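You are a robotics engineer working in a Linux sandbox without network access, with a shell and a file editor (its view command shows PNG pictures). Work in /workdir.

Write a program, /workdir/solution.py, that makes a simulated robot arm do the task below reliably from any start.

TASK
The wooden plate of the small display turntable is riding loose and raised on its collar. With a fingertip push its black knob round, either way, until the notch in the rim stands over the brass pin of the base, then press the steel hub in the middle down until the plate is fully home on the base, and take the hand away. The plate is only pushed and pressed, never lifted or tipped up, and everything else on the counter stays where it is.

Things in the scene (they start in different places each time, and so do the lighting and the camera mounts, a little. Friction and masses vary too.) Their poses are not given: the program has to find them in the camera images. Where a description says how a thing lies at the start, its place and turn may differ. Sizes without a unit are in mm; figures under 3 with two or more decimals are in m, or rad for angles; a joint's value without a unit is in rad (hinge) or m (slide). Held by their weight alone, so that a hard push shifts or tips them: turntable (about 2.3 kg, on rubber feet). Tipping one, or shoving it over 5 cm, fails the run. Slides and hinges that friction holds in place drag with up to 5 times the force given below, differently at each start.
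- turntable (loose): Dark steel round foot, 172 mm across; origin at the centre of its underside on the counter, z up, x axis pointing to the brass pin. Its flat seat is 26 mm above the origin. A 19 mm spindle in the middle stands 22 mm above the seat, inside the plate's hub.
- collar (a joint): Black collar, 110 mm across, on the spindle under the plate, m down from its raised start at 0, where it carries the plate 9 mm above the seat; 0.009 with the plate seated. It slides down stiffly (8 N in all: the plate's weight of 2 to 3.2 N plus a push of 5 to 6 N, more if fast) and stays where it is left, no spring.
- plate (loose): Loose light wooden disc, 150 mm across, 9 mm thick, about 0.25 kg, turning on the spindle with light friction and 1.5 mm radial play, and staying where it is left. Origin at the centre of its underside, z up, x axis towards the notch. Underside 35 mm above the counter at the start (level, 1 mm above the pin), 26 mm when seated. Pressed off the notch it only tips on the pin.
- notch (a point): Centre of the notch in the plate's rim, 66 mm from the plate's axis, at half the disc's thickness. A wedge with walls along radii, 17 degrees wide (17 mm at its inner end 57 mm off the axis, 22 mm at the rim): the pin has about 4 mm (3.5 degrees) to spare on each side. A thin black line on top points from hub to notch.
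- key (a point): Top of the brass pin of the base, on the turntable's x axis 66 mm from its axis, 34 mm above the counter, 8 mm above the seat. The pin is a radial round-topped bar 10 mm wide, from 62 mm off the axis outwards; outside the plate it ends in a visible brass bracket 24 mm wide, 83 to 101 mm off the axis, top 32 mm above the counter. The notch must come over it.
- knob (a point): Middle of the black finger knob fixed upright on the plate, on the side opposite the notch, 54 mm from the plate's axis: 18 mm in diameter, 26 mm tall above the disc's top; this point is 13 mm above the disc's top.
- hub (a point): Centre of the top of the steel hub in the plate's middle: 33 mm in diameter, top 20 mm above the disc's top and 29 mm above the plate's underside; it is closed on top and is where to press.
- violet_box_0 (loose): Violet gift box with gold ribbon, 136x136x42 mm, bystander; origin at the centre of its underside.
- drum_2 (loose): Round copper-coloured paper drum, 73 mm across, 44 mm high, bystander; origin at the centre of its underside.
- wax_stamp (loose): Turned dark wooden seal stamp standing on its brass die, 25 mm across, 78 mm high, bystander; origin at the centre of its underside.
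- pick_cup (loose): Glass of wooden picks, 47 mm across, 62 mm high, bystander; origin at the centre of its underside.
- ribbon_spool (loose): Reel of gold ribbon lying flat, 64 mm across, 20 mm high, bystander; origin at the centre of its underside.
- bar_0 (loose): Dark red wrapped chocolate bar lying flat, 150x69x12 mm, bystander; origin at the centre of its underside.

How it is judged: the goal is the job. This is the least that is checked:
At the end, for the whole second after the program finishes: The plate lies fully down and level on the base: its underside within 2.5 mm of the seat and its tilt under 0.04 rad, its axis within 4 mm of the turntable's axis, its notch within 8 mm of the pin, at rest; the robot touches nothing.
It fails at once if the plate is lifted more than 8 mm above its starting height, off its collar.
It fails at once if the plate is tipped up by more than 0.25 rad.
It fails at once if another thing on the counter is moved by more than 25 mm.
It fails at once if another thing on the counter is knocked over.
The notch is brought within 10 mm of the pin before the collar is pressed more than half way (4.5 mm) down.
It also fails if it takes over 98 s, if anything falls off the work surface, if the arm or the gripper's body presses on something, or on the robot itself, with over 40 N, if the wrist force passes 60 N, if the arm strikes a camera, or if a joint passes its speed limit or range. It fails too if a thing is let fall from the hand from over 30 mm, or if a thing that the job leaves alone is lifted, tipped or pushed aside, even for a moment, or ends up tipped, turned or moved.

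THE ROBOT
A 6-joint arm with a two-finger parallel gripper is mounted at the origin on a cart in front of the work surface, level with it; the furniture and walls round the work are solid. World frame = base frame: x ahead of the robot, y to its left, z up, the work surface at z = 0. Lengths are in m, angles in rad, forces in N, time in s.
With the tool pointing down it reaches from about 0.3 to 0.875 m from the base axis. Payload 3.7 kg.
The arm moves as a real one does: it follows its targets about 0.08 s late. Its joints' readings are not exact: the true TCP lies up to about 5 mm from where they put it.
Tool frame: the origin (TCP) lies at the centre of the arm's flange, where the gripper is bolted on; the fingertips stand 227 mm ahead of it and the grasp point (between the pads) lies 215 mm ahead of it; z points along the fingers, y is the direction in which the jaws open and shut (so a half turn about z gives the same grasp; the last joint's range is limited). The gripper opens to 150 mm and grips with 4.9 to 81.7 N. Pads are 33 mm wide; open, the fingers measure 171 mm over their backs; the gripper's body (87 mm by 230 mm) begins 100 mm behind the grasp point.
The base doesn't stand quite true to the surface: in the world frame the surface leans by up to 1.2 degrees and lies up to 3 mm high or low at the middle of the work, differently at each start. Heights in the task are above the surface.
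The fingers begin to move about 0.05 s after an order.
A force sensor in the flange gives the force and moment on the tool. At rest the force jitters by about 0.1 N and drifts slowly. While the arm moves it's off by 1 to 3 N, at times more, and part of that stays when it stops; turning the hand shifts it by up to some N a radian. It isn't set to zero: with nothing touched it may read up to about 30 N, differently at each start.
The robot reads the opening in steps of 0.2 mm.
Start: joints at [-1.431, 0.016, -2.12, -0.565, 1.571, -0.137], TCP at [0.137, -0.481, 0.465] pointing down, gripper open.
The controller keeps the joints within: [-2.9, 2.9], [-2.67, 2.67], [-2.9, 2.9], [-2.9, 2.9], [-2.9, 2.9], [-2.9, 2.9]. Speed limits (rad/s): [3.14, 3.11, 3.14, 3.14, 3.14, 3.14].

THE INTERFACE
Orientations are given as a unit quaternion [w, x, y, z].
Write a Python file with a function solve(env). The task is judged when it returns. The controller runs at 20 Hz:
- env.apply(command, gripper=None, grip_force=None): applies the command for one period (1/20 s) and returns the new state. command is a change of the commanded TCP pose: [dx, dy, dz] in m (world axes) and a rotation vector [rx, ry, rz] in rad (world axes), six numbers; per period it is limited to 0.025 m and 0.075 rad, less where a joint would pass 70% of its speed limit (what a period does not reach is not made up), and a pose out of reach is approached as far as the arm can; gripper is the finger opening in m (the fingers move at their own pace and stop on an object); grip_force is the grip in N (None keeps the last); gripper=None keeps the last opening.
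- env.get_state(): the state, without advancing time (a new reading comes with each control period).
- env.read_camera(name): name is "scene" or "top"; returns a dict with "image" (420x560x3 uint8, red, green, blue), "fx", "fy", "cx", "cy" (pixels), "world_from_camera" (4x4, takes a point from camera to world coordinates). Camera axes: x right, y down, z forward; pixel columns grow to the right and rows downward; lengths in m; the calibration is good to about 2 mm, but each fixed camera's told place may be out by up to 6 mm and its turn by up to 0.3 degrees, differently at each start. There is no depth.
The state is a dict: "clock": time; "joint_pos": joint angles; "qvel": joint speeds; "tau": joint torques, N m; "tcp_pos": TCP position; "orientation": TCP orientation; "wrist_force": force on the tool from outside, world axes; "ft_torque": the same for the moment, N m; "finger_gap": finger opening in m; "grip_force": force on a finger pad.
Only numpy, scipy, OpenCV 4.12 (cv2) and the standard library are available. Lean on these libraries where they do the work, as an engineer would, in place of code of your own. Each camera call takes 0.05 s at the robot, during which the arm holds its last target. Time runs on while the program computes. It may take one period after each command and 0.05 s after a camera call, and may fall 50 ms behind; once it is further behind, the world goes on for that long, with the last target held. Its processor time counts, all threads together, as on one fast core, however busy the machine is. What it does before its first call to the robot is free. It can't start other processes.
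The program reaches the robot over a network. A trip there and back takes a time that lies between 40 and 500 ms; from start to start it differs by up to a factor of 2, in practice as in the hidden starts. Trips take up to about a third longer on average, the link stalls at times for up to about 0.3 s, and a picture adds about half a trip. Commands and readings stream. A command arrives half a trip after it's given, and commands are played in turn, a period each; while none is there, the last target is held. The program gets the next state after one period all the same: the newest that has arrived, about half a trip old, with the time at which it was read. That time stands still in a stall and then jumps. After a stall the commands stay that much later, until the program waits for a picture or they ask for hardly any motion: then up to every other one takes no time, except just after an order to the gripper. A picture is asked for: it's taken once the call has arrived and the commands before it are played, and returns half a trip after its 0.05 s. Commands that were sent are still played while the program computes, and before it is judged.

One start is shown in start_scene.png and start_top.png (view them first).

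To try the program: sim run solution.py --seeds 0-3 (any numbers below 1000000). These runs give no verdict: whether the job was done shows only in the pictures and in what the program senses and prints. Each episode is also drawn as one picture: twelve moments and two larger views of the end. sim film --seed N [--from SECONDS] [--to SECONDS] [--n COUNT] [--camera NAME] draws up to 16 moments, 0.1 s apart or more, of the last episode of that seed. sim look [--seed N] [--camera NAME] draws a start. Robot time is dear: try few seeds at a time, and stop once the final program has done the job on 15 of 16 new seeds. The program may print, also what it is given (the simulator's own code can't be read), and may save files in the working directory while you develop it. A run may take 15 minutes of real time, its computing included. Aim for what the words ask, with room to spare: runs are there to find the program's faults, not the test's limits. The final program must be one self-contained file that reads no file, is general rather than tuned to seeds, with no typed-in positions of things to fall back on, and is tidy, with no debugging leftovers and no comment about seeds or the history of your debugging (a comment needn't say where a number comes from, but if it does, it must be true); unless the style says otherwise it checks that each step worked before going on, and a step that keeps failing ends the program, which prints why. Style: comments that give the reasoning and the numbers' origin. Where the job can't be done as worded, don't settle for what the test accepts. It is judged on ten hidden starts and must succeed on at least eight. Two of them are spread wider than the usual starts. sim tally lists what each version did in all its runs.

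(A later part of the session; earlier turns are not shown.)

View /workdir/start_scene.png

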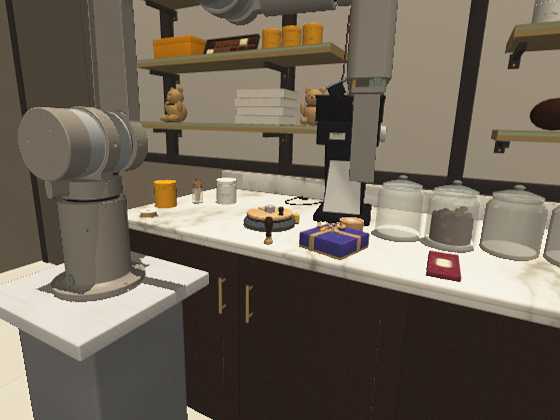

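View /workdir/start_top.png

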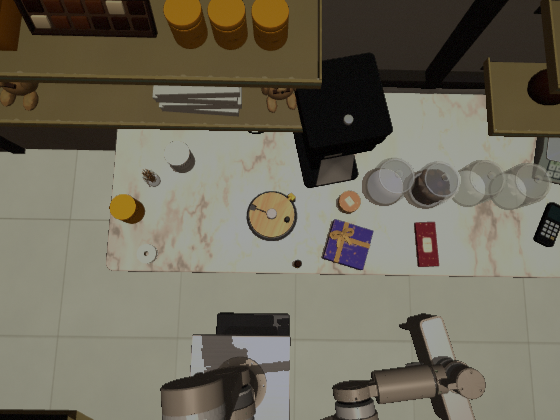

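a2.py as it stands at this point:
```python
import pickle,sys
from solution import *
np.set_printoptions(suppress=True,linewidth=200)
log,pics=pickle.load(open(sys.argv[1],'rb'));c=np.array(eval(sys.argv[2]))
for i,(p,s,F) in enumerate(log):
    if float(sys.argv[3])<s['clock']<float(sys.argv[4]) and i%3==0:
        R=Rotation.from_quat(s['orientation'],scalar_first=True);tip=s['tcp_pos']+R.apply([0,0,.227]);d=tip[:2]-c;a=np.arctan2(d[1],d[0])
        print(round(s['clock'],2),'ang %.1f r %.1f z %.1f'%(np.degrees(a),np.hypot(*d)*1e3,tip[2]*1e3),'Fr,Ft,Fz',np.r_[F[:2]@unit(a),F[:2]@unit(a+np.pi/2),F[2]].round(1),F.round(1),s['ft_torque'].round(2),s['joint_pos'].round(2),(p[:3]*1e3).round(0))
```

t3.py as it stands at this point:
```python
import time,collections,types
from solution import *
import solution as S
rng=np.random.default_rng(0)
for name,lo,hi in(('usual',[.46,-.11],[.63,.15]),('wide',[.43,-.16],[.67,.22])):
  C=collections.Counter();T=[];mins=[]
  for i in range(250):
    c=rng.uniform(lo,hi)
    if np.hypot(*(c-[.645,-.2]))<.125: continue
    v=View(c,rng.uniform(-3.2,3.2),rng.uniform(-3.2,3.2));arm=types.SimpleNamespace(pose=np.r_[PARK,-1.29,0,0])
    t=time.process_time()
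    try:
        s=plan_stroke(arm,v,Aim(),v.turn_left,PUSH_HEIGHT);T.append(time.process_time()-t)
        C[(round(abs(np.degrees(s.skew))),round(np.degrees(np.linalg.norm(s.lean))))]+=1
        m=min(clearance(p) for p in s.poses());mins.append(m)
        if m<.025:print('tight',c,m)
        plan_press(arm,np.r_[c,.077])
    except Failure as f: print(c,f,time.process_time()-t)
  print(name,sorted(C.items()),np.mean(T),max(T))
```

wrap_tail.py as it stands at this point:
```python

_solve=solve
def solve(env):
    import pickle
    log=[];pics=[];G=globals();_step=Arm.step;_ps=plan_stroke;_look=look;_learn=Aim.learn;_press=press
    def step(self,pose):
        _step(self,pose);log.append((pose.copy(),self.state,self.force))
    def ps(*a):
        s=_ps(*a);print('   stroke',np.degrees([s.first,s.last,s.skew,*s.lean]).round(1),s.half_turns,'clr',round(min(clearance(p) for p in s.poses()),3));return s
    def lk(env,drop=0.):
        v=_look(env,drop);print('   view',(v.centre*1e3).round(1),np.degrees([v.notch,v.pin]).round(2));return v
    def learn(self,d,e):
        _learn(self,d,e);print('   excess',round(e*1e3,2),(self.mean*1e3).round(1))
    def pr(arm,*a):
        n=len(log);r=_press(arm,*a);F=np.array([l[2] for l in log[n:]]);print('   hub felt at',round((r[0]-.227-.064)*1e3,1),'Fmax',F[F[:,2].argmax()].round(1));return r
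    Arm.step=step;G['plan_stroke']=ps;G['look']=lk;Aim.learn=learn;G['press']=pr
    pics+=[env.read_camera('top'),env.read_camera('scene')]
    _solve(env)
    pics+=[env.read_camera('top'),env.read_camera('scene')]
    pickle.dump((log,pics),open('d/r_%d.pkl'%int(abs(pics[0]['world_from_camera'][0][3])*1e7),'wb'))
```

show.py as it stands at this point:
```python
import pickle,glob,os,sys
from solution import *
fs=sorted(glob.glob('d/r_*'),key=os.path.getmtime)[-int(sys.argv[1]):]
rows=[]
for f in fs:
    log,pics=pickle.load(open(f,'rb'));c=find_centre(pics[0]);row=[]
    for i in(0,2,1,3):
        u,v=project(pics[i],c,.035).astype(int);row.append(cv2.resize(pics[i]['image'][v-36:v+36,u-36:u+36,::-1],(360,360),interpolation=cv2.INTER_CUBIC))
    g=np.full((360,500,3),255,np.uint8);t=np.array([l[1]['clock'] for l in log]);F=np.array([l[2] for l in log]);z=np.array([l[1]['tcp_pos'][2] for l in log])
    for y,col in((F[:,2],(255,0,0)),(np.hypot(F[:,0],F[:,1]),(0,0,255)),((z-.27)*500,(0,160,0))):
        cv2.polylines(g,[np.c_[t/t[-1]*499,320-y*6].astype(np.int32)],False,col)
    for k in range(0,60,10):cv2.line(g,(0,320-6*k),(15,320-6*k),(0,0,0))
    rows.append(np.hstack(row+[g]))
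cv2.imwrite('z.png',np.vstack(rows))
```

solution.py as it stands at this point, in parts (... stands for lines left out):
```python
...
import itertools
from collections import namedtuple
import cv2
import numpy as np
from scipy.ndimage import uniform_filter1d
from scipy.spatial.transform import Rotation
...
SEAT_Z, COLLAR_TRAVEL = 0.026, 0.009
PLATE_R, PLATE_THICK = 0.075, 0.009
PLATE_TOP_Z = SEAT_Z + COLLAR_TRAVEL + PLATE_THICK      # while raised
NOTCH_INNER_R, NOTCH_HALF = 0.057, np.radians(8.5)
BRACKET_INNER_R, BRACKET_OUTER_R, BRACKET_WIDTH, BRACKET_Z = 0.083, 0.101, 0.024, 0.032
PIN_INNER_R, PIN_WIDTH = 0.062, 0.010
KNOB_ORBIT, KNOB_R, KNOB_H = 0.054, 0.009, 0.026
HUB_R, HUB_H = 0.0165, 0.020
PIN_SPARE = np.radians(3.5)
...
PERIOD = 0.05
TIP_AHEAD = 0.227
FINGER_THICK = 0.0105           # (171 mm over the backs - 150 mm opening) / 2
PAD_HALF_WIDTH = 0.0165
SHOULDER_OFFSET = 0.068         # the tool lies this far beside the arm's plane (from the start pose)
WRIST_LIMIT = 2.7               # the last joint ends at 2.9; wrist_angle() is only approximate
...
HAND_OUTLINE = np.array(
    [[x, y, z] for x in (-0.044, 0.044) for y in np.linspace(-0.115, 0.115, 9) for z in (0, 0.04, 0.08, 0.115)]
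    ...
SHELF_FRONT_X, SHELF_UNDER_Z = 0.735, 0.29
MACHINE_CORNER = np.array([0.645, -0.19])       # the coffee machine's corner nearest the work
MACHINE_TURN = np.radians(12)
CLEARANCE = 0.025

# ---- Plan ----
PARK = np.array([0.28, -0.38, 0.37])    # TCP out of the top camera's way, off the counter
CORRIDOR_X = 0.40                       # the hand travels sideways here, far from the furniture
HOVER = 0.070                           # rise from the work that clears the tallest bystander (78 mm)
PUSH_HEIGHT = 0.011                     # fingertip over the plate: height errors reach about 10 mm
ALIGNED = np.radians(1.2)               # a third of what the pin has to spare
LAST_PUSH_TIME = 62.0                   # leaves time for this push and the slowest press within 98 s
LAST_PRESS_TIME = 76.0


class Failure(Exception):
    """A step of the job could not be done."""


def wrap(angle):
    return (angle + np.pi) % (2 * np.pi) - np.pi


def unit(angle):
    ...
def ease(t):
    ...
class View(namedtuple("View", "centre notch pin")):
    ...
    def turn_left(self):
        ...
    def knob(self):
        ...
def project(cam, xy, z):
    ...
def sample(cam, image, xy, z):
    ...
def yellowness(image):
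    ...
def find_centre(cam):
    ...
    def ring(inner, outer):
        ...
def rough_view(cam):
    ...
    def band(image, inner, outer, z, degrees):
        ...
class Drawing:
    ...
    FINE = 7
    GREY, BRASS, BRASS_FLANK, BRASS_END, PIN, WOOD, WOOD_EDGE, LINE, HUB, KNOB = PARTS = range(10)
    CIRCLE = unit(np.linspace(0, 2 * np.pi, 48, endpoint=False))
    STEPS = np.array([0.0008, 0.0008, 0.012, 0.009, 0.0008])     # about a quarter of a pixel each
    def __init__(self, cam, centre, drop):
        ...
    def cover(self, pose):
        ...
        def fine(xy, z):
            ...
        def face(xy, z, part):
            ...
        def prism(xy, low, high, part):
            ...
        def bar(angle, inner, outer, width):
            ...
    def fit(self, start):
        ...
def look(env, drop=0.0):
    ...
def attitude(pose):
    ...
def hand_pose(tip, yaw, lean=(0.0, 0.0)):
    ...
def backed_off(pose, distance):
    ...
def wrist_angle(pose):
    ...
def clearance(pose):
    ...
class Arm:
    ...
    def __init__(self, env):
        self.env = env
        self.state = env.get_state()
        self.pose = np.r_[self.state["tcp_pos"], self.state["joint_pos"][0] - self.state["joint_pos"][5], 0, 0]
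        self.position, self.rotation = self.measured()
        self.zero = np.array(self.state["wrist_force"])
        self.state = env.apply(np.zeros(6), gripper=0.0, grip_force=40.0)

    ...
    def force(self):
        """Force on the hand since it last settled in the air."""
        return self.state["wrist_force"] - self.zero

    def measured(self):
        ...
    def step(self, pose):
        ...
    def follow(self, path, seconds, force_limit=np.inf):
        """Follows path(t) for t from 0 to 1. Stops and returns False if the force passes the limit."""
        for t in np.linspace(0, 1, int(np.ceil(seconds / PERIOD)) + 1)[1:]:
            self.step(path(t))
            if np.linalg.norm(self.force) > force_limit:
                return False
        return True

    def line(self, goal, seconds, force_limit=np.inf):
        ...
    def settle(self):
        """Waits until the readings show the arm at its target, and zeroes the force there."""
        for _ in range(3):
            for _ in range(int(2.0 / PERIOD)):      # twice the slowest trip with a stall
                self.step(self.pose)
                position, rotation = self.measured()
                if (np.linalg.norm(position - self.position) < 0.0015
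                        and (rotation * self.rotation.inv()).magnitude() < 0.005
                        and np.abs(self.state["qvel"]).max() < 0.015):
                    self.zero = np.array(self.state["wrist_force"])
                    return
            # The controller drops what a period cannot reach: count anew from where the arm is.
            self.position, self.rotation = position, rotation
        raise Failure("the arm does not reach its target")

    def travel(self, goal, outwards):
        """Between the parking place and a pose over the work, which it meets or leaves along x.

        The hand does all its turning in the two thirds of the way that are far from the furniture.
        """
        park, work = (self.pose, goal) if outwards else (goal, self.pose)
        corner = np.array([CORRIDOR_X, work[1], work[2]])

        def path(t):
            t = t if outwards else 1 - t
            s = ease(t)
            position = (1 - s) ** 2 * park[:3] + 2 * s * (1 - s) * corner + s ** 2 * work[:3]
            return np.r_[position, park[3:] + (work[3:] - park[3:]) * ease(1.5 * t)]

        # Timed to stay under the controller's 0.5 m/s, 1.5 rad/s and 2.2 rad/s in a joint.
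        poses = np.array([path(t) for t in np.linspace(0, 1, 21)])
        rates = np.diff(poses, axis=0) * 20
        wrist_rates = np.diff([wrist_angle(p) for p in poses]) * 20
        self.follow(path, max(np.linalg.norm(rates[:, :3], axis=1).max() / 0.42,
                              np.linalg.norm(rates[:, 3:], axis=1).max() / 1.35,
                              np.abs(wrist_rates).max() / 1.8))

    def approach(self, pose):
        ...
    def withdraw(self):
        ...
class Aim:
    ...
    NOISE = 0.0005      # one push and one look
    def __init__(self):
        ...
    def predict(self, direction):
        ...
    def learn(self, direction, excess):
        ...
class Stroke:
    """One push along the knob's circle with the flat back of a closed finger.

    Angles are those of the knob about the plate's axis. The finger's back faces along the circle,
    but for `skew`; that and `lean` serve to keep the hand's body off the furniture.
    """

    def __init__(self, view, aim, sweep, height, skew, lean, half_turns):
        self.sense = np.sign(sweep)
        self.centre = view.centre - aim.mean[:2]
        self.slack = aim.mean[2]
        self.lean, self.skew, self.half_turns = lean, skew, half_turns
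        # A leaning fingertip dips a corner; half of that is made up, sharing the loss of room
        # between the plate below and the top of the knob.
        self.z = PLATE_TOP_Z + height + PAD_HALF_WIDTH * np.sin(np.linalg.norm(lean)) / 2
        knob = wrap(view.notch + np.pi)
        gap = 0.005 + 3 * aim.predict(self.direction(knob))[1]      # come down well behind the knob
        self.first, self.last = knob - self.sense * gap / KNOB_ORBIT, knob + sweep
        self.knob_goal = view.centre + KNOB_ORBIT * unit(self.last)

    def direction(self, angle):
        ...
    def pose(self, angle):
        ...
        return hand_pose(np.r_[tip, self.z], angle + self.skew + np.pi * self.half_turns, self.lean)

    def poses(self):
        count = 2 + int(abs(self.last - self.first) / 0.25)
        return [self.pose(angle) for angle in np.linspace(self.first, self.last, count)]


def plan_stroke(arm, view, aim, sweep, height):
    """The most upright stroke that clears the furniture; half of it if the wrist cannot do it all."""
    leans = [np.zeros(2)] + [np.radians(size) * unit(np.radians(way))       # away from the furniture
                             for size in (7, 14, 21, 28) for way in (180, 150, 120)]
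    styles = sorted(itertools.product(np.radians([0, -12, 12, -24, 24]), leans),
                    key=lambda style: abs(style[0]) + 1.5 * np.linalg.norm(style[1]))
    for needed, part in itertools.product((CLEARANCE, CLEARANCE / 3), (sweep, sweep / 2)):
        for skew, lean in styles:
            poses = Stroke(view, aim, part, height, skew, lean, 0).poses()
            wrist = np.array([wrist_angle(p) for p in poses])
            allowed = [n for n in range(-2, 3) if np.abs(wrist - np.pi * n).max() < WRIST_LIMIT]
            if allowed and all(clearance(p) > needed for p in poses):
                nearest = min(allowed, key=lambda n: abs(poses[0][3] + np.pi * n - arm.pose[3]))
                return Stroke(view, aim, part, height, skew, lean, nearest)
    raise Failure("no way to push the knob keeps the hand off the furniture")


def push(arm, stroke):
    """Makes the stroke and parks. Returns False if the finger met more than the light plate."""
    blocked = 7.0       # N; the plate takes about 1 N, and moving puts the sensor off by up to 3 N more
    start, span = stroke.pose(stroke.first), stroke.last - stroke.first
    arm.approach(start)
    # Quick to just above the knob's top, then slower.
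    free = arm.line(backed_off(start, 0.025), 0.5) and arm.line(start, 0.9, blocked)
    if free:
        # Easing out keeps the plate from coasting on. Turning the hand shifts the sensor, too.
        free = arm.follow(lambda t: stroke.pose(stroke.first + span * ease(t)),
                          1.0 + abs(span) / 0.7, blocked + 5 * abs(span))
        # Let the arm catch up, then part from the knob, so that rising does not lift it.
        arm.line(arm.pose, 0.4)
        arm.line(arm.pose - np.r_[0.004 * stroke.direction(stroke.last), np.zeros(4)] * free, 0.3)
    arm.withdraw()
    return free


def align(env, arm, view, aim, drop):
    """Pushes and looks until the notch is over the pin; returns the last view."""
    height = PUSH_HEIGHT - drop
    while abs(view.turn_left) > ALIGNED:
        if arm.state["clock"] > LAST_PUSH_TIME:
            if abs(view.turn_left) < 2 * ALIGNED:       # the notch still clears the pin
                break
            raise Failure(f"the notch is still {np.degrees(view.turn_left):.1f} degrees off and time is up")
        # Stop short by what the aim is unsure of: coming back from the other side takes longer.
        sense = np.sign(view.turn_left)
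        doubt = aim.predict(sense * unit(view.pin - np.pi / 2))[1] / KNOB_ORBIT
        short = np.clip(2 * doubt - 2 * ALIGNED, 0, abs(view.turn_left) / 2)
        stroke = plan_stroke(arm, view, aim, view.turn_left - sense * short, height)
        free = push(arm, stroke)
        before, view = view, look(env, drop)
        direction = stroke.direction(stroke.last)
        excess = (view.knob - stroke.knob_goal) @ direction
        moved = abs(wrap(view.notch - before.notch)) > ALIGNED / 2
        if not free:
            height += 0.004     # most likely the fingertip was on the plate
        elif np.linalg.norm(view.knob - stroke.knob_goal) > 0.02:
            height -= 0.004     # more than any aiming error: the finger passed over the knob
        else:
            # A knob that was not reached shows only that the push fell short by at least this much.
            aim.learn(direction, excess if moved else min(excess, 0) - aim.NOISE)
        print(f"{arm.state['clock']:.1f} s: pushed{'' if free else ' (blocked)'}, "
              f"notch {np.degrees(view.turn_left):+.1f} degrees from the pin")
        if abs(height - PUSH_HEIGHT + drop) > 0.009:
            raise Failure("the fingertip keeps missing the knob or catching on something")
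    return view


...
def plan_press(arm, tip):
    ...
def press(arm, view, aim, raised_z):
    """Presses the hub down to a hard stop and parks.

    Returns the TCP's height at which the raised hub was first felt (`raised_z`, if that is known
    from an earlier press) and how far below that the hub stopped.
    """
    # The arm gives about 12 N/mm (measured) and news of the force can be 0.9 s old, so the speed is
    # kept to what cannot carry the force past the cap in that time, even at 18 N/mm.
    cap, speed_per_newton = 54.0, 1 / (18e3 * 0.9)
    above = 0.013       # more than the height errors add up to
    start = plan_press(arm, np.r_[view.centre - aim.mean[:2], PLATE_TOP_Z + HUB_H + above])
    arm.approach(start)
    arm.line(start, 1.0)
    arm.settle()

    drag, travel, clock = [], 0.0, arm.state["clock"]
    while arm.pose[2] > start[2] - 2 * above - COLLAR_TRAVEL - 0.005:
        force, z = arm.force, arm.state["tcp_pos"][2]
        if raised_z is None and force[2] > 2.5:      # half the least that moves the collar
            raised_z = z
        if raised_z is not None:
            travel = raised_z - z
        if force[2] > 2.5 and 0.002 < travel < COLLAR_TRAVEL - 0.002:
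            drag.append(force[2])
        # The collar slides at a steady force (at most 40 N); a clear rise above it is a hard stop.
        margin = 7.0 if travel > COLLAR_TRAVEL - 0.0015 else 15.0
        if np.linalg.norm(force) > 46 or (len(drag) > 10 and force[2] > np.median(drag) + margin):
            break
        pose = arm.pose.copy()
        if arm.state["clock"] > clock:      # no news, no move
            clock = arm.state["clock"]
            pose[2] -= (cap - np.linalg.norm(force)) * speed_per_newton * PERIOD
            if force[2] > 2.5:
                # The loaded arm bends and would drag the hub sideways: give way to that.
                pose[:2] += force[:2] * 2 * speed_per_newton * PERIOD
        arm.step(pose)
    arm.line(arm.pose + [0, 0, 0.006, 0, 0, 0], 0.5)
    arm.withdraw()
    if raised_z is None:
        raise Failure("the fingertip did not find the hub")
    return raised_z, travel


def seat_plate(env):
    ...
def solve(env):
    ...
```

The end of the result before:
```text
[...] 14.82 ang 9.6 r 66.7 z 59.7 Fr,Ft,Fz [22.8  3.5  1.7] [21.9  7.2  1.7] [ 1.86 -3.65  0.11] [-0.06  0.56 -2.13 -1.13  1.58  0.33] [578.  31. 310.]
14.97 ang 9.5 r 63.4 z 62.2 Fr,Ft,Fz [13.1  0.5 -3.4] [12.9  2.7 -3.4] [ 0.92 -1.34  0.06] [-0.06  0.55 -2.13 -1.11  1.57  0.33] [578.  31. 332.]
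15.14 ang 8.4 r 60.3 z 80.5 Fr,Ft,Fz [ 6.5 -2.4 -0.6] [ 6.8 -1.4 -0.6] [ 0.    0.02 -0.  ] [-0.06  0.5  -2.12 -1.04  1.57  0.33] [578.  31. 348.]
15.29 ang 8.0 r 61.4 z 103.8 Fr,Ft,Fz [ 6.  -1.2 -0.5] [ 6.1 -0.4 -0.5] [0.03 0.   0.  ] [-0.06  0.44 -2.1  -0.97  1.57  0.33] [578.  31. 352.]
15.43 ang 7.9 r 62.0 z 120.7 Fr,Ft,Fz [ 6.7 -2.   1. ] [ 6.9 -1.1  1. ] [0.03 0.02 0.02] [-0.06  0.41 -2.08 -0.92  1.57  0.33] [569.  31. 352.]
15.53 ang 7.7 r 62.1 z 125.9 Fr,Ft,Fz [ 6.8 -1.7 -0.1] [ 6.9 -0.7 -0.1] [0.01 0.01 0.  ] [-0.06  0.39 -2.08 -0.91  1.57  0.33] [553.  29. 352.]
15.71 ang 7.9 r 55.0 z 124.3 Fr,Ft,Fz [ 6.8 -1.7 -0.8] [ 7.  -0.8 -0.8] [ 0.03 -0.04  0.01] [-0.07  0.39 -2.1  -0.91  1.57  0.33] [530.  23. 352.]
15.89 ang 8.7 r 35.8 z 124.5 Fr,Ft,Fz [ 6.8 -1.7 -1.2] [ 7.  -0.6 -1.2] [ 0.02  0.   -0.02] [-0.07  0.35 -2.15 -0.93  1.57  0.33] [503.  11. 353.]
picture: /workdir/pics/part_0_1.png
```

```bash
cd /workdir; python3 a2.py d/r_3424779.pkl '[.563,-.0446]' 2 19 | cut -c1-125 | awk 'NR%2==0'
```

View /workdir/pics/film_7_0.png

```text
2.24 ang -142.1 r 295.4 z 169.0 Fr,Ft,Fz [-1.2  3.2 -0. ] [ 2.9 -1.7 -0. ] [0.36 0.04 0.08] [-0.74 -0.06 -2.67 -1.21  1.52  1
2.54 ang -147.7 r 202.2 z 148.4 Fr,Ft,Fz [-0.5  2.4 -0.4] [ 1.7 -1.8 -0.4] [0.41 0.04 0.1 ] [-0.45  0.11 -2.67 -1.4   1.45  1
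2.85 ang -154.9 r 131.9 z 135.6 Fr,Ft,Fz [-1.9  4.3  0.2] [ 3.5 -3.1  0.2] [0.41 0.03 0.1 ] [-0.27  0.24 -2.59 -1.44  1.4   1
3.13 ang -161.8 r 91.8 z 129.0 Fr,Ft,Fz [-2.2  3.6 -0.5] [ 3.2 -2.8 -0.5] [0.4  0.05 0.1 ] [-0.19  0.3  -2.52 -1.4   1.39  2.
3.45 ang -164.6 r 68.2 z 125.8 Fr,Ft,Fz [-1.9  2.8  0.2] [ 2.6 -2.2  0.2] [0.41 0.06 0.08] [-0.16  0.33 -2.46 -1.37  1.38  2.
3.75 ang -163.7 r 59.7 z 125.3 Fr,Ft,Fz [-2.4  2.9 -1.1] [ 3.1 -2.1 -1.1] [0.42 0.07 0.11] [-0.15  0.34 -2.43 -1.36  1.38  2.
4.04 ang -163.7 r 59.3 z 125.3 Fr,Ft,Fz [-0.1 -0.4  0.2] [-0.   0.4  0.2] [0.4  0.09 0.09] [-0.15  0.34 -2.43 -1.36  1.38  2.
4.35 ang -158.3 r 57.1 z 102.5 Fr,Ft,Fz [ 0.1  0.5 -0.6] [ 0.1 -0.5 -0.6] [0.39 0.08 0.09] [-0.16  0.43 -2.44 -1.46  1.38  2.
4.62 ang -153.9 r 58.0 z 79.5 Fr,Ft,Fz [ 0.1 -0.2 -0.2] [-0.2  0.2 -0.2] [0.4  0.09 0.08] [-0.17  0.51 -2.44 -1.54  1.38  2.0
4.95 ang -150.9 r 57.1 z 73.5 Fr,Ft,Fz [-0.7 -0.4  0. ] [0.4 0.7 0. ] [0.41 0.07 0.1 ] [-0.17  0.54 -2.44 -1.57  1.38  2.03] 
5.25 ang -148.6 r 58.0 z 60.9 Fr,Ft,Fz [0.3 0.6 0.6] [ 0.  -0.7  0.6] [0.39 0.06 0.1 ] [-0.18  0.59 -2.44 -1.62  1.38  2.03] 
5.54 ang -147.3 r 57.8 z 57.0 Fr,Ft,Fz [-0.4  0.1  0.2] [0.4 0.1 0.2] [0.39 0.05 0.08] [-0.18  0.6  -2.44 -1.63  1.38  2.03] 
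5.83 ang -144.3 r 57.2 z 58.1 Fr,Ft,Fz [-0.7 -0.6 -0.1] [ 0.2  0.9 -0.1] [0.43 0.08 0.1 ] [-0.18  0.6  -2.44 -1.63  1.38  1.9
6.14 ang -138.5 r 57.4 z 57.8 Fr,Ft,Fz [-0.6 -1.1  0.2] [-0.3  1.3  0.2] [0.42 0.06 0.1 ] [-0.19  0.6  -2.43 -1.62  1.39  1.8
6.45 ang -130.0 r 57.4 z 57.7 Fr,Ft,Fz [-0.9 -3.2  0.6] [-1.9  2.7  0.6] [0.57 0.32 0.06] [-0.2   0.61 -2.41 -1.61  1.39  1.7
6.74 ang -119.9 r 57.3 z 57.6 Fr,Ft,Fz [-1.5 -4.   0.3] [-2.7  3.2  0.3] [0.67 0.36 0.06] [-0.21  0.61 -2.38 -1.59  1.39  1.5
7.05 ang -107.5 r 57.4 z 57.6 Fr,Ft,Fz [-1.6 -4.1  0.4] [-3.5  2.8  0.4] [0.6  0.43 0.05] [-0.21  0.62 -2.34 -1.56  1.39  1.3
7.34 ang -94.8 r 58.0 z 57.6 Fr,Ft,Fz [-2.3 -4.  -0.4] [-3.8  2.7 -0.4] [0.52 0.48 0.04] [-0.21  0.63 -2.3  -1.53  1.39  1.08
7.64 ang -81.6 r 58.5 z 57.6 Fr,Ft,Fz [-3.7 -4.7 -0.7] [-5.2  2.9 -0.7] [0.44 0.49 0.02] [-0.21  0.64 -2.26 -1.5   1.39  0.85
7.92 ang -69.7 r 58.8 z 57.7 Fr,Ft,Fz [-4.9 -5.  -0.4] [-6.4  2.9 -0.4] [ 0.35  0.51 -0.01] [-0.2   0.65 -2.23 -1.47  1.39  0
8.25 ang -56.8 r 59.0 z 57.7 Fr,Ft,Fz [-5.  -5.9  0.1] [-7.7  0.9  0.1] [ 0.25  0.56 -0.03] [-0.19  0.65 -2.19 -1.44  1.39  0
8.55 ang -46.0 r 59.2 z 57.7 Fr,Ft,Fz [-6.5 -5.1 -0.3] [-8.2  1.1 -0.3] [ 0.19  0.58 -0.03] [-0.17  0.66 -2.16 -1.41  1.38  0
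8.84 ang -37.0 r 59.3 z 57.8 Fr,Ft,Fz [-7.3 -5.  -0.1] [-8.8  0.4 -0.1] [ 0.11  0.55 -0.05] [-0.16  0.66 -2.15 -1.4   1.38  0
9.14 ang -29.9 r 59.3 z 57.8 Fr,Ft,Fz [-7.2 -4.5  0.3] [-8.5 -0.3  0.3] [ 0.07  0.52 -0.05] [-0.15  0.67 -2.13 -1.38  1.38 -0
9.43 ang -25.1 r 59.1 z 57.7 Fr,Ft,Fz [-7.7 -5.1  1. ] [-9.1 -1.3  1. ] [-0.09  0.49 -0.05] [-0.14  0.67 -2.13 -1.38  1.38 -0
9.74 ang -23.3 r 58.9 z 57.6 Fr,Ft,Fz [-7.2 -5.8  1.7] [-8.9 -2.4  1.7] [-0.27  0.36 -0.05] [-0.13  0.67 -2.12 -1.37  1.38 -0
10.05 ang -23.2 r 58.9 z 57.6 Fr,Ft,Fz [-6.6 -6.1  2.3] [-8.4 -3.   2.3] [-0.36  0.31 -0.06] [-0.13  0.67 -2.12 -1.37  1.38 -
10.34 ang -25.7 r 59.4 z 56.6 Fr,Ft,Fz [-6.9 -3.8 -0.7] [-7.9 -0.4 -0.7] [ 0.28  0.29 -0.  ] [-0.14  0.67 -2.12 -1.37  1.38 -
10.62 ang -24.4 r 55.8 z 76.8 Fr,Ft,Fz [-6.5 -3.3 -0.8] [-7.2 -0.3 -0.8] [0.28 0.27 0.01] [-0.13  0.61 -2.13 -1.32  1.38 -0.1
10.93 ang -17.1 r 48.3 z 118.4 Fr,Ft,Fz [-7.4 -2.4 -1.6] [-7.8 -0.1 -1.6] [0.32 0.31 0.03] [-0.12  0.5  -2.12 -1.21  1.38 -0.
11.25 ang -17.9 r 39.0 z 124.3 Fr,Ft,Fz [-7.1 -1.7 -0.8] [-7.3  0.5 -0.8] [0.33 0.23 0.05] [-0.12  0.47 -2.15 -1.19  1.38 -0.
11.55 ang -110.5 r 21.2 z 124.7 Fr,Ft,Fz [ 1.7 -7.3 -1.1] [-7.4  1.  -1.1] [0.34 0.26 0.03] [-0.14  0.41 -2.28 -1.27  1.38 -0
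11.82 ang -143.4 r 84.8 z 126.4 Fr,Ft,Fz [ 6.4 -5.3 -0.4] [-8.3  0.5 -0.4] [0.35 0.27 0.03] [-0.23  0.33 -2.45 -1.38  1.4  -0
12.13 ang -141.1 r 187.1 z 129.3 Fr,Ft,Fz [ 5.5 -5.5 -1.1] [-7.7  0.8 -1.1] [0.28 0.24 0.03] [-0.46  0.23 -2.6  -1.41  1.47 -
12.44 ang -135.8 r 303.0 z 133.8 Fr,Ft,Fz [ 5.2 -7.4  0.4] [-8.9  1.7  0.4] [0.15 0.2  0.03] [-0.78  0.13 -2.59 -1.25  1.54 -
12.74 ang -131.6 r 400.0 z 141.2 Fr,Ft,Fz [ 5.5 -6.1  0.8] [-8.2 -0.   0.8] [0.03 0.16 0.02] [-1.01  0.13 -2.45 -1.04  1.57 -
13.38 ang -130.2 r 437.4 z 142.9 Fr,Ft,Fz [ 5.3 -6.3  0.1] [-8.2  0.   0.1] [-0.04  0.15  0.05] [-1.08  0.15 -2.37 -0.95  1.5
13.69 ang -131.8 r 390.4 z 139.6 Fr,Ft,Fz [ 5.  -6.   0.4] [-7.8  0.3  0.4] [-0.    0.17  0.04] [-0.99  0.13 -2.46 -1.06  1.5
13.99 ang -136.0 r 290.3 z 134.8 Fr,Ft,Fz [ 5.7 -6.9  1.3] [-8.9  1.   1.3] [0.16 0.21 0.03] [-0.74  0.14 -2.6  -1.27  1.54 -
14.29 ang -141.6 r 179.2 z 129.1 Fr,Ft,Fz [ 4.7 -6.1 -0.5] [-7.5  1.9 -0.5] [0.3  0.26 0.03] [-0.44  0.23 -2.6  -1.42  1.46 -
14.58 ang -143.4 r 84.2 z 127.3 Fr,Ft,Fz [ 4.4 -5.3 -2. ] [-6.7  1.7 -2. ] [0.36 0.27 0.01] [-0.23  0.33 -2.45 -1.38  1.4  -0
14.89 ang -98.1 r 19.1 z 125.9 Fr,Ft,Fz [ 0.1 -7.3 -1.1] [-7.3  0.9 -1.1] [0.37 0.24 0.03] [-0.14  0.41 -2.27 -1.27  1.38  0.
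15.17 ang -22.1 r 36.2 z 125.4 Fr,Ft,Fz [-7.8 -1.8 -0.8] [-7.9  1.3 -0.8] [0.32 0.27 0.04] [-0.12  0.47 -2.16 -1.2   1.38  0.
15.49 ang -19.7 r 42.1 z 125.0 Fr,Ft,Fz [-0.2 -0.2 -0.1] [-0.3 -0.1 -0.1] [0.32 0.29 0.04] [-0.12  0.47 -2.14 -1.19  1.38  0.
15.78 ang -22.7 r 46.8 z 110.7 Fr,Ft,Fz [0.  0.9 0.4] [0.4 0.8 0.4] [0.32 0.3  0.02] [-0.13  0.52 -2.14 -1.24  1.38  0.08] [5
16.07 ang -28.4 r 50.7 z 79.7 Fr,Ft,Fz [ 0.   0.2 -0.3] [ 0.1  0.2 -0.3] [0.33 0.28 0.02] [-0.14  0.6  -2.14 -1.32  1.38  0.0
16.38 ang -28.7 r 53.1 z 75.9 Fr,Ft,Fz [-0.6 -0.2  0.4] [-0.6  0.1  0.4] [0.32 0.29 0.04] [-0.14  0.61 -2.14 -1.34  1.38  0.0
16.68 ang -30.6 r 55.1 z 63.3 Fr,Ft,Fz [-0.5  0.4  0.4] [-0.2  0.6  0.4] [0.33 0.29 0.04] [-0.14  0.65 -2.14 -1.37  1.38  0.0
16.98 ang -31.3 r 56.6 z 57.1 Fr,Ft,Fz [0.5 0.2 0.4] [ 0.5 -0.1  0.4] [0.31 0.28 0.02] [-0.15  0.66 -2.14 -1.39  1.38  0.06] 
17.27 ang -29.7 r 57.7 z 58.0 Fr,Ft,Fz [ 0.1 -0.4 -0.1] [-0.1 -0.4 -0.1] [ 0.28  0.29 -0.  ] [-0.14  0.66 -2.14 -1.39  1.38  
17.57 ang -24.2 r 57.5 z 57.5 Fr,Ft,Fz [-1.  -1.8 -0.8] [-1.6 -1.2 -0.8] [ 0.06  0.48 -0.05] [-0.13  0.67 -2.13 -1.38  1.38 -
17.89 ang -18.0 r 57.9 z 57.5 Fr,Ft,Fz [-0.7 -1.3  0.2] [-1.  -1.1  0.2] [ 0.06  0.47 -0.04] [-0.12  0.67 -2.12 -1.37  1.38 -
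18.19 ang -12.6 r 58.3 z 57.5 Fr,Ft,Fz [-1.6 -3.4  0.4] [-2.3 -3.   0.4] [-0.03  0.49 -0.04] [-0.12  0.67 -2.12 -1.36  1.38 -
18.48 ang -10.0 r 58.4 z 57.4 Fr,Ft,Fz [-0.8 -3.3  1.3] [-1.4 -3.1  1.3] [-0.05  0.46 -0.05] [-0.11  0.67 -2.11 -1.36  1.37 -
18.78 ang -9.9 r 58.4 z 57.4 Fr,Ft,Fz [-1.  -3.2  1.6] [-1.5 -3.   1.6] [-0.05  0.43 -0.05] [-0.11  0.67 -2.11 -1.36  1.37 -0
```

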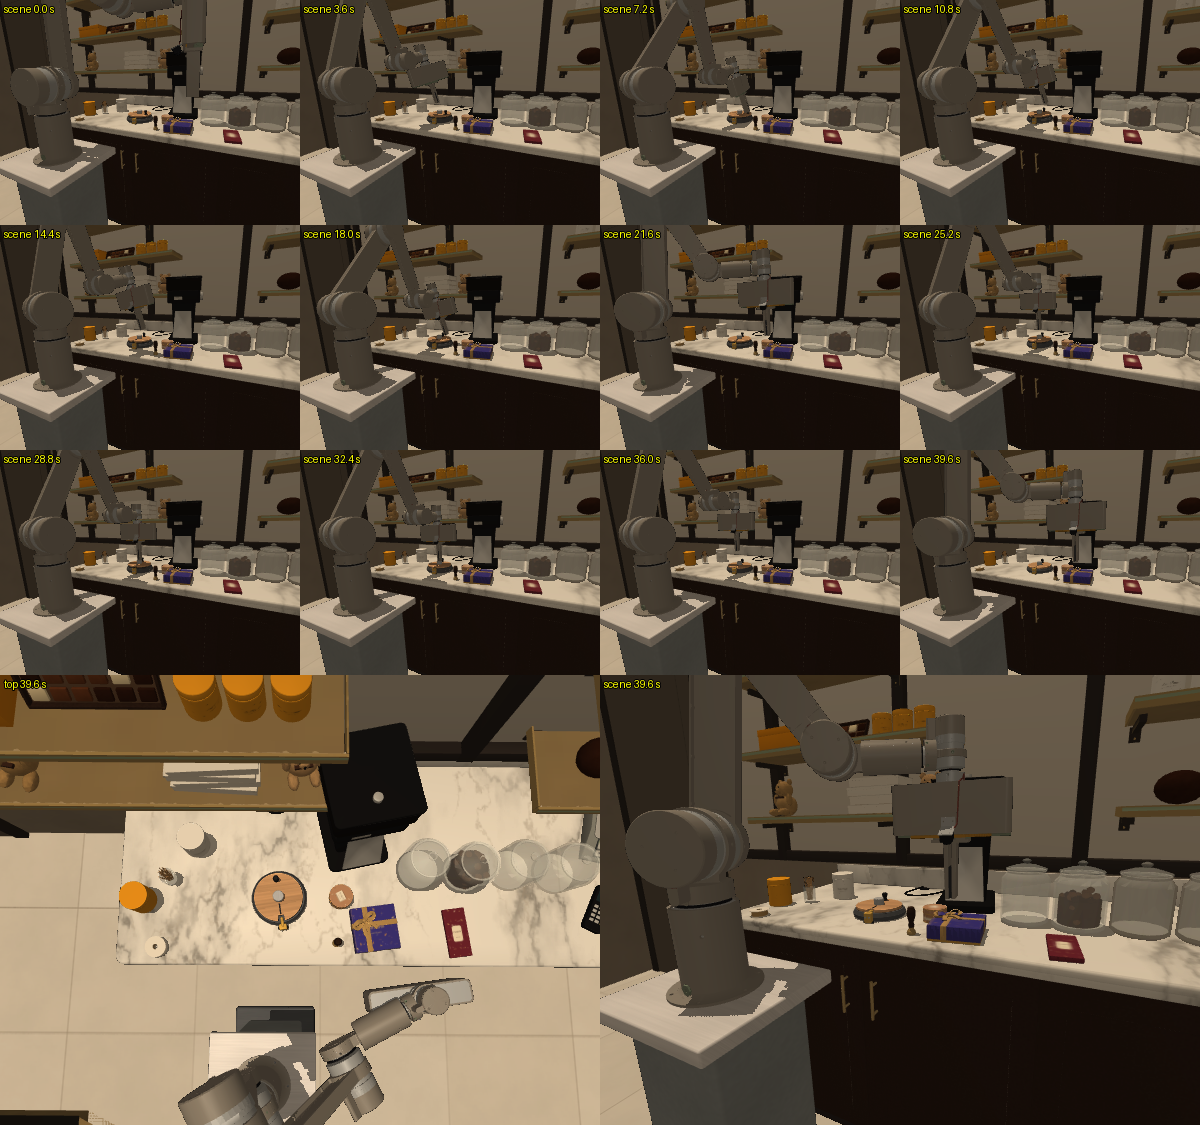

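```bash
cd /workdir; cat > ed.py <<'E'
s=open('solution.py').read()
def rep(a,b):
    global s
    assert s.count(a)==1,a
    s=s.replace(a,b)
def between(a,b,new):
    global s
    i=s.index(a);j=s.index(b,i);s=s[:i]+new+s[j:]
rep('''CORRIDOR_X = 0.40                       # the hand travels sideways here, far from the furniture
''','')
rep('''ALIGNED = np.radians(1.2) ''','''NUDGE = np.radians(15)                  # a 10 mm error in the axis then strains the finger by 2.6 mm
RELEASE = 0.003                         # step back that takes the finger off the knob
ALIGNED = np.radians(1.2) ''')
between('LAST_PUSH_TIME =','\n\nclass Failure','''LAST_PUSH_TIME = 62.0                   # a short push takes 10 s and a press 16 to 24 s, of 98 s in all
LAST_PRESS_TIME = 76.0
''')
rep('''        self.zero = np.array(self.state["wrist_force"])
        self.state = env.apply''','''        self.unloaded = self.state
        self.state = env.apply''')
rep('''        return self.state["wrist_force"] - self.zero
''','''        return np.subtract(self.state["wrist_force"], self.unloaded["wrist_force"])

    @property
    def side_force(self):
        """Sideways force on the fingertip, from the moment: the force itself drifts as the hand turns."""
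        return np.linalg.norm(np.subtract(self.state["ft_torque"], self.unloaded["ft_torque"])[:2]) / TIP_AHEAD
''')
rep('''            if np.linalg.norm(self.force) > force_limit:''','''            if max(self.force[2], self.side_force) > force_limit:''')
rep('''                    self.zero = np.array(self.state["wrist_force"])''','''                    self.unloaded = self.state''')
between('        """Between the parking place','        # Timed to stay','''        """Between the parking place and a pose over the work, on an arc round the base.

        Outwards, the hand first turns and swings round and reaches out last, so that it comes at the
        furniture head on and already in its planned attitude. The way back is the reverse.
        """
        park, work = (self.pose, goal) if outwards else (goal, self.pose)
        radii = [np.hypot(*pose[:2]) for pose in (park, work)]
        bearings = [np.arctan2(pose[1], pose[0]) for pose in (park, work)]

        def path(t):
            t = t if outwards else 1 - t
            xy = np.interp(ease(t) ** 2, [0, 1], radii) * unit(np.interp(ease(1.2 * t), [0, 1], bearings))
            return np.r_[xy, park[2] + (work[2] - park[2]) * ease(t),
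                         park[3:] + (work[3:] - park[3:]) * ease(1.3 * t)]

''')
between('def plan_stroke','def align','''def plan_stroke(arm, view, aim, sweep, height):
    """The plainest stroke that clears the furniture; only a part of the sweep if need be."""
    leans = [np.zeros(2)] + [np.radians(size) * unit(np.radians(way))       # away from the furniture
                             for size in (7, 14, 21, 28) for way in (180, 150, 120)]
    # Skew presses the plate against its spindle, so it counts for more than lean.
    styles = sorted(itertools.product(np.radians([0, -10, 10, -20, 20]), leans),
                    key=lambda style: 1.2 * abs(style[0]) + np.linalg.norm(style[1]))
    for needed, part, (skew, lean) in itertools.product((CLEARANCE, CLEARANCE / 3), (sweep, sweep / 2), styles):
        if any(clearance(p) < needed for p in Stroke(view, aim, part, height, skew, lean).poses()):
            continue
        # The hand pushes as well turned by half turns; take the nearest that the last joint allows.
        for share in (1, 0.7, 0.5):
            stroke = Stroke(view, aim, part * share, height, skew, lean)
            poses = stroke.poses()
            wrist = np.array([wrist_angle(p) for p in poses])
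            allowed = [n for n in range(-2, 3) if np.abs(wrist - np.pi * n).max() < WRIST_LIMIT]
            if allowed:
                stroke.half_turns = min(allowed, key=lambda n: abs(poses[0][3] + np.pi * n - arm.pose[3]))
                return stroke
    raise Failure("no way to push the knob keeps the hand off the furniture")


def push(arm, stroke):
    """Makes the stroke and parks. Returns the force that stopped it early, or None.

    The finger grips the knob by friction, so in one long sweep any error in the plate's axis would
    add up to a hard radial load. It pushes in short nudges instead and lets go after each.
    """
    blocked = 8.0       # N; the plate takes about 1.5 N, and moving puts the sensor off by up to 3 N

    def swing(start, end, seconds):
        return arm.follow(lambda t: stroke.pose(start + (end - start) * ease(t)), seconds, blocked)

    def nudge_round():
        angle = stroke.first
        stops = np.linspace(stroke.first, stroke.last, 1 + int(np.ceil(abs(stroke.last - angle) / NUDGE)))
        for stop in stops[1:-1]:
            released = stop - stroke.sense * RELEASE / KNOB_ORBIT
            if not (swing(angle, stop, 0.5) and swing(stop, released, 0.2)):
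                return False
            angle = released
        # The last nudge is slow, so that the plate does not coast on, and the arm gets time to catch up.
        return swing(angle, stroke.last, 1.0) and swing(stroke.last, stroke.last, 0.4)

    start = stroke.pose(stroke.first)
    arm.approach(start)
    # Down quickly to above the knob's top, then more slowly.
    done = arm.line(backed_off(start, 0.025), 0.5) and arm.line(start, 0.9, blocked) and nudge_round()
    obstacle = None if done else arm.force
    # Part from the knob first, so that rising does not lift it.
    back = -1.5 * RELEASE * stroke.direction(arm.pose[3] - stroke.skew - np.pi * stroke.half_turns)
    arm.line(arm.pose + np.r_[back, np.zeros(4)], 0.3)
    arm.withdraw()
    return None if obstacle is None else obstacle


''')
rep("    return None if obstacle is None else obstacle","    return obstacle")
rep("height, skew, lean, half_turns):","height, skew, lean):")
rep("self.lean, self.skew, self.half_turns = lean, skew, half_turns","self.lean, self.skew, self.half_turns = lean, skew, 0")
rep("        free = push(arm, stroke)","        obstacle = push(arm, stroke)")
rep('''        if not free:
            height += 0.004     # most likely the fingertip was on the plate
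''','''        if obstacle is not None:
            if obstacle[2] > 5:
                height += 0.004     # pushed up: the fingertip was on the plate
''')
rep("{'' if free else ' (blocked)'}","{'' if obstacle is None else ' (blocked)'}")
rep('''        if raised_z is None and force[2] > 2.5:      # half the least that moves the collar
            raised_z = z
        if raised_z is not None:
            travel = raised_z - z
        if force[2] > 2.5 and 0.002 < travel < COLLAR_TRAVEL - 0.002:
            drag.append(force[2])
''','''        touching = force[2] > 2.5       # half the least that moves the collar
        if first_press and not touching and not drag:
            raised_z = z
        travel = raised_z - z
        if touching and 0.002 < travel < COLLAR_TRAVEL - 0.002:
            drag.append(force[2])
''')
rep('''    drag, travel, clock = [], 0.0, arm.state["clock"]
    while arm.pose[2] > start[2] - 2 * above - COLLAR_TRAVEL - 0.005:
''','''    first_press = raised_z is None
    if first_press:
        raised_z = start[2]
    drag, clock = [], arm.state["clock"]
    lowest = start[2] - 2 * above - COLLAR_TRAVEL - 0.005       # the loaded arm lags by up to 5 mm
    while True:
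''')
rep('''        if np.linalg.norm(force) > 46 or (len(drag) > 10 and force[2] > np.median(drag) + margin):
            break
''','''        stopped = force[2] > 46 or (len(drag) > 10 and force[2] > np.median(drag) + margin)
        if stopped or arm.pose[2] < lowest:
            break
''')
rep("            if force[2] > 2.5:\n","            if touching:\n")
rep('''    if raised_z is None:
        raise Failure("the fingertip did not find the hub")''','''    if not stopped:
        raise Failure("the fingertip felt no hard stop over the hub")''')
open('solution.py','w').write(s)
E
python3 ed.py; OMP_NUM_THREADS=1 python3 t3.py
cat > t4.py <<'E'
from solution import *
import solution as S
class Env:
    def get_state(s): return dict(tcp_pos=np.array([.137,-.481,.465]),joint_pos=[-1.431,0,0,0,0,-.137],orientation=[0,.7979,-.6028,0],wrist_force=np.zeros(3),ft_torque=np.zeros(3))
    def apply(s,c,**k): s.m=np.maximum(getattr(s,'m',0),[np.linalg.norm(c[:3]),np.linalg.norm(c[3:])]);return s.get_state()
rng=np.random.default_rng(1);R=[]
Arm.settle=lambda s:None
_st=Arm.step
def st(s,p): _st(s,p);L.append(p)
Arm.step=st
def cl(p):
    H=S.HOVER;S.HOVER=0;c=clearance(p);S.HOVER=H;return c
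for i in range(150):
    c=rng.uniform([.45,-.14],[.635,.2])
    if np.hypot(*(c-[.645,-.2]))<.13: continue
    L=[];e=Env();arm=Arm(e);v=View(c,rng.uniform(-3.2,3.2),rng.uniform(-3.2,3.2))
    s=plan_stroke(arm,v,Aim(),v.turn_left,PUSH_HEIGHT);push(arm,s);n=len(L)
    p=plan_press(arm,np.r_[c,.077]);arm.approach(p);arm.line(p,1);arm.withdraw()
    w=np.array([wrist_angle(p) for p in L]);low=min((attitude(p).apply(HAND_OUTLINE)+p[:3])[:,2].min() for p in L[::3])
    R.append([min(cl(p) for p in L[::2]),min(np.hypot(*p[:2]) for p in L),abs(w).max(),abs(np.diff(w)).max()*20,*e.m,n/20,low])
R=np.array(R);print(R.min(0).round(3),R.max(0).round(3),np.sort(R[:,0])[:8].round(3))
E
python3 t4.py
```

```text
usual [((0, 0), 134), ((0, 7), 32), ((0, 14), 33), ((0, 21), 22), ((0, 28), 19), ((10, 0), 1), ((10, 28), 1), ((20, 21), 1), ((20, 28), 1)] 0.005467246844262293 0.05967191899999991
tight [0.66296273 0.09344745] 0.012957840389516417
tight [ 0.6262764  -0.06642521] 0.009242647522230358
tight [0.66256173 0.17174279] 0.008567309723506666
tight [ 0.64613447 -0.06438512] 0.015447984943185668
[ 0.66272148 -0.05908622] no way to press the hub keeps the hand off the furniture 0.01535001799999991
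tight [0.60090239 0.0458946 ] 0.02459286047914988
wide [((0, 0), 138), ((0, 7), 18), ((0, 14), 14), ((0, 21), 14), ((0, 28), 26), ((10, 28), 5), ((20, 28), 3)] 0.007007748082568796 0.10698387400000042
[0.009 0.36  0.725 0.853 0.02  0.031 7.9   0.1  ] [ 0.089  0.472  2.733  1.805  0.021  0.068 19.85   0.167] [0.009 0.011 0.013 0.014 0.014 0.015 0.015 0.015]
```

```bash
cd /workdir; cat > ed2.py <<'E'
exec(open('ed.py').read().split("rep('''CORRIDOR")[0])
rep('''    # Skew presses the plate against its spindle, so it counts for more than lean.
''','''    # Skew presses the plate against its spindle and lean uses up room in height: little of each is best.
''')
rep("1.2 * abs(style[0]) + np.linalg.norm(style[1])","np.hypot(style[0], np.linalg.norm(style[1]))")
rep("np.interp(ease(t) ** 2, [0, 1], radii)","np.interp(ease(2 * t - 1), [0, 1], radii)")
rep("ease(1.3 * t)","ease(1.25 * t)")
rep("ease(1.2 * t)","ease(1.25 * t)")
rep('''            aim.learn(direction, excess if moved else min(excess, 0) - aim.NOISE)''','''            # An offset acts through the finger's back, so it counts in the way that faces.
            facing = stroke.direction(stroke.last + stroke.skew) / np.cos(stroke.skew)
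            aim.learn(facing, excess if moved else min(excess, 0) - aim.NOISE)''')
rep('''        direction = stroke.direction(stroke.last)
        excess = (view.knob - stroke.knob_goal) @ direction
''','''        excess = (view.knob - stroke.knob_goal) @ stroke.direction(stroke.last)
''')
open('solution.py','w').write(s)
E
python3 ed2.py; python3 t4.py;OMP_NUM_THREADS=1 python3 t3.py
sed -i "s/log.append((pose.copy(),self.state,self.force))/log.append((pose.copy(),self.state,self.force,self.side_force))/" wrap_tail.py
sed -i "s/(np.hypot(F\[:,0\],F\[:,1\]),/(np.array([l[3] for l in log]),/" show.py
cat solution.py wrap_tail.py > dev.py; sim run dev.py --seeds 1,12,31; python3 show.py 3
```

View /workdir/z.png

```text
[0.014 0.398 0.725 0.876 0.021 0.031 8.    0.1  ] [ 0.085  0.472  2.7    1.807  0.021  0.068 19.55   0.167] [0.014 0.018 0.018 0.019 0.02  0.02  0.021 0.022]
usual [((0, 0), 134), ((0, 7), 32), ((0, 14), 20), ((0, 21), 9), ((0, 28), 10), ((10, 0), 1), ((10, 7), 13), ((10, 14), 13), ((10, 21), 9), ((10, 28), 1), ((20, 21), 1), ((20, 28), 1)] 0.007955444561475422 0.07303634599999986
tight [0.66296273 0.09344745] 0.012957840389516417
tight [ 0.6262764  -0.06642521] 0.009999200154837328
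tight [0.66256173 0.17174279] 0.008567309723506666
tight [ 0.64613447 -0.06438512] 0.015447984943185668
[ 0.66272148 -0.05908622] no way to press the hub keeps the hand off the furniture 0.020978483999999575
tight [0.60090239 0.0458946 ] 0.02459286047914988
wide [((0, 0), 138), ((0, 7), 18), ((0, 14), 5), ((0, 21), 11), ((0, 28), 16), ((10, 7), 9), ((10, 14), 3), ((10, 21), 10), ((10, 28), 4), ((20, 21), 1), ((20, 28), 3)] 0.00949530724770641 0.12282662199999983
seed 1: ran (57.81 s, 0.41 s of it while the program computed)
  peaks (forces smoothed over 0.04 s; joint_speed as a share of its limit): {'wrist_N': 31.11, 'joint_speed': 0.3}
  printed:
       view [517.5  23.1] [312.78 159.65]
    notch -153.1 degrees from the pin
       stroke [154.8  31.7   0.    0.    0. ] -1 clr 0.081
       view [516.5  21.7] [217.98 158.68]
       excess -5.28 [-2.5  4.1 -0.4]
    16.1 s: pushed, notch -59.3 degrees from the pin
       stroke [ 46.1 -15.1   0.    0.    0. ] 0 clr 0.079
       view [517.1  21.7] [164.24 158.49]
       excess 0.55 [-3.2  3.7 -0.4]
    30.3 s: pushed, notch -5.8 degrees from the pin
       stroke [ -8.2 -21.5   0.    0.    0. ] 0 clr 0.074
       view [516.9  21.7] [158.85 158.63]
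       excess -0.32 [-2.9  3.7 -0.5]
    39.1 s: pushed, notch -0.2 degrees from the pin
       hub felt at -1.3 Fmax [-14.   -0.3  28.3]
       view [517.   21.7] [158.82 158.69]
    55.3 s: hub pressed 9.2 mm down, notch -0.1 degrees from the pin
    done: the plate is home and the hand is parked
seed 12: ran (47.57 s, 0.36 s of it while the program computed)
  peaks (forces smoothed over 0.04 s; joint_speed as a share of its limit): {'wrist_N': 27.3, 'joint_speed': 0.3}
  printed:
       view [611.8  29.2] [287.21 158.66]
    notch -128.5 degrees from the pin
       stroke [129.2 -12.6   0.  -14.    0. ] 0 clr 0.034
       view [611.5  27.8] [170.35 157.69]
       excess -1.32 [ 0.3  1.2 -0.1]
    18.5 s: pushed, notch -12.7 degrees from the pin
       stroke [ -2.  -22.3  10.   -7.    0. ] 0 clr 0.029
       view [611.5  27.7] [157.48 157.65]
       excess 0.3 [ 0.3  1.  -0.1]
    28.0 s: pushed, notch +0.2 degrees from the pin
       hub felt at -0.8 Fmax [-13.2   1.   25.2]
       view [611.8  27.6] [157.4  157.64]
    45.1 s: hub pressed 9.1 mm down, notch +0.2 degrees from the pin
    done: the plate is home and the hand is parked
seed 31: ran (41.73 s, 0.32 s of it while the program computed)
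  peaks (forces smoothed over 0.04 s; joint_speed as a share of its limit): {'wrist_N': 25.66, 'joint_speed': 0.33}
  printed:
       view [609.7 -60.3] [ 75.37 349.94]
    notch -85.4 degrees from the pin
       stroke [ -82.6 -181.3    0.   -14.    24.2] 1 clr 0.026
       view [609.3 -58.8] [358.21 349.01]
       excess 1.93 [0.  1.8 0.2]
    15.5 s: pushed, notch -9.2 degrees from the pin
       stroke [185.8 169.    0.    0.    0. ] -1 clr 0.03
       view [610.2 -58.8] [349.44 348.98]
       excess -0.17 [-0.6  1.7  0.2]
    24.2 s: pushed, notch -0.5 degrees from the pin
       hub felt at 1.5 Fmax [-10.8   2.1  23. ]
       view [610.3 -58.8] [349.64 348.99]
    39.4 s: hub pressed 9.1 mm down, notch -0.7 degrees from the pin
    done: the plate is home and the hand is parked
seed 1 drawn, picture: /workdir/pics/film_10_1.png
seed 12 drawn, picture: /workdir/pics/film_10_12.png
seed 31 drawn, picture: /workdir/pics/film_10_31.png
3 run
```

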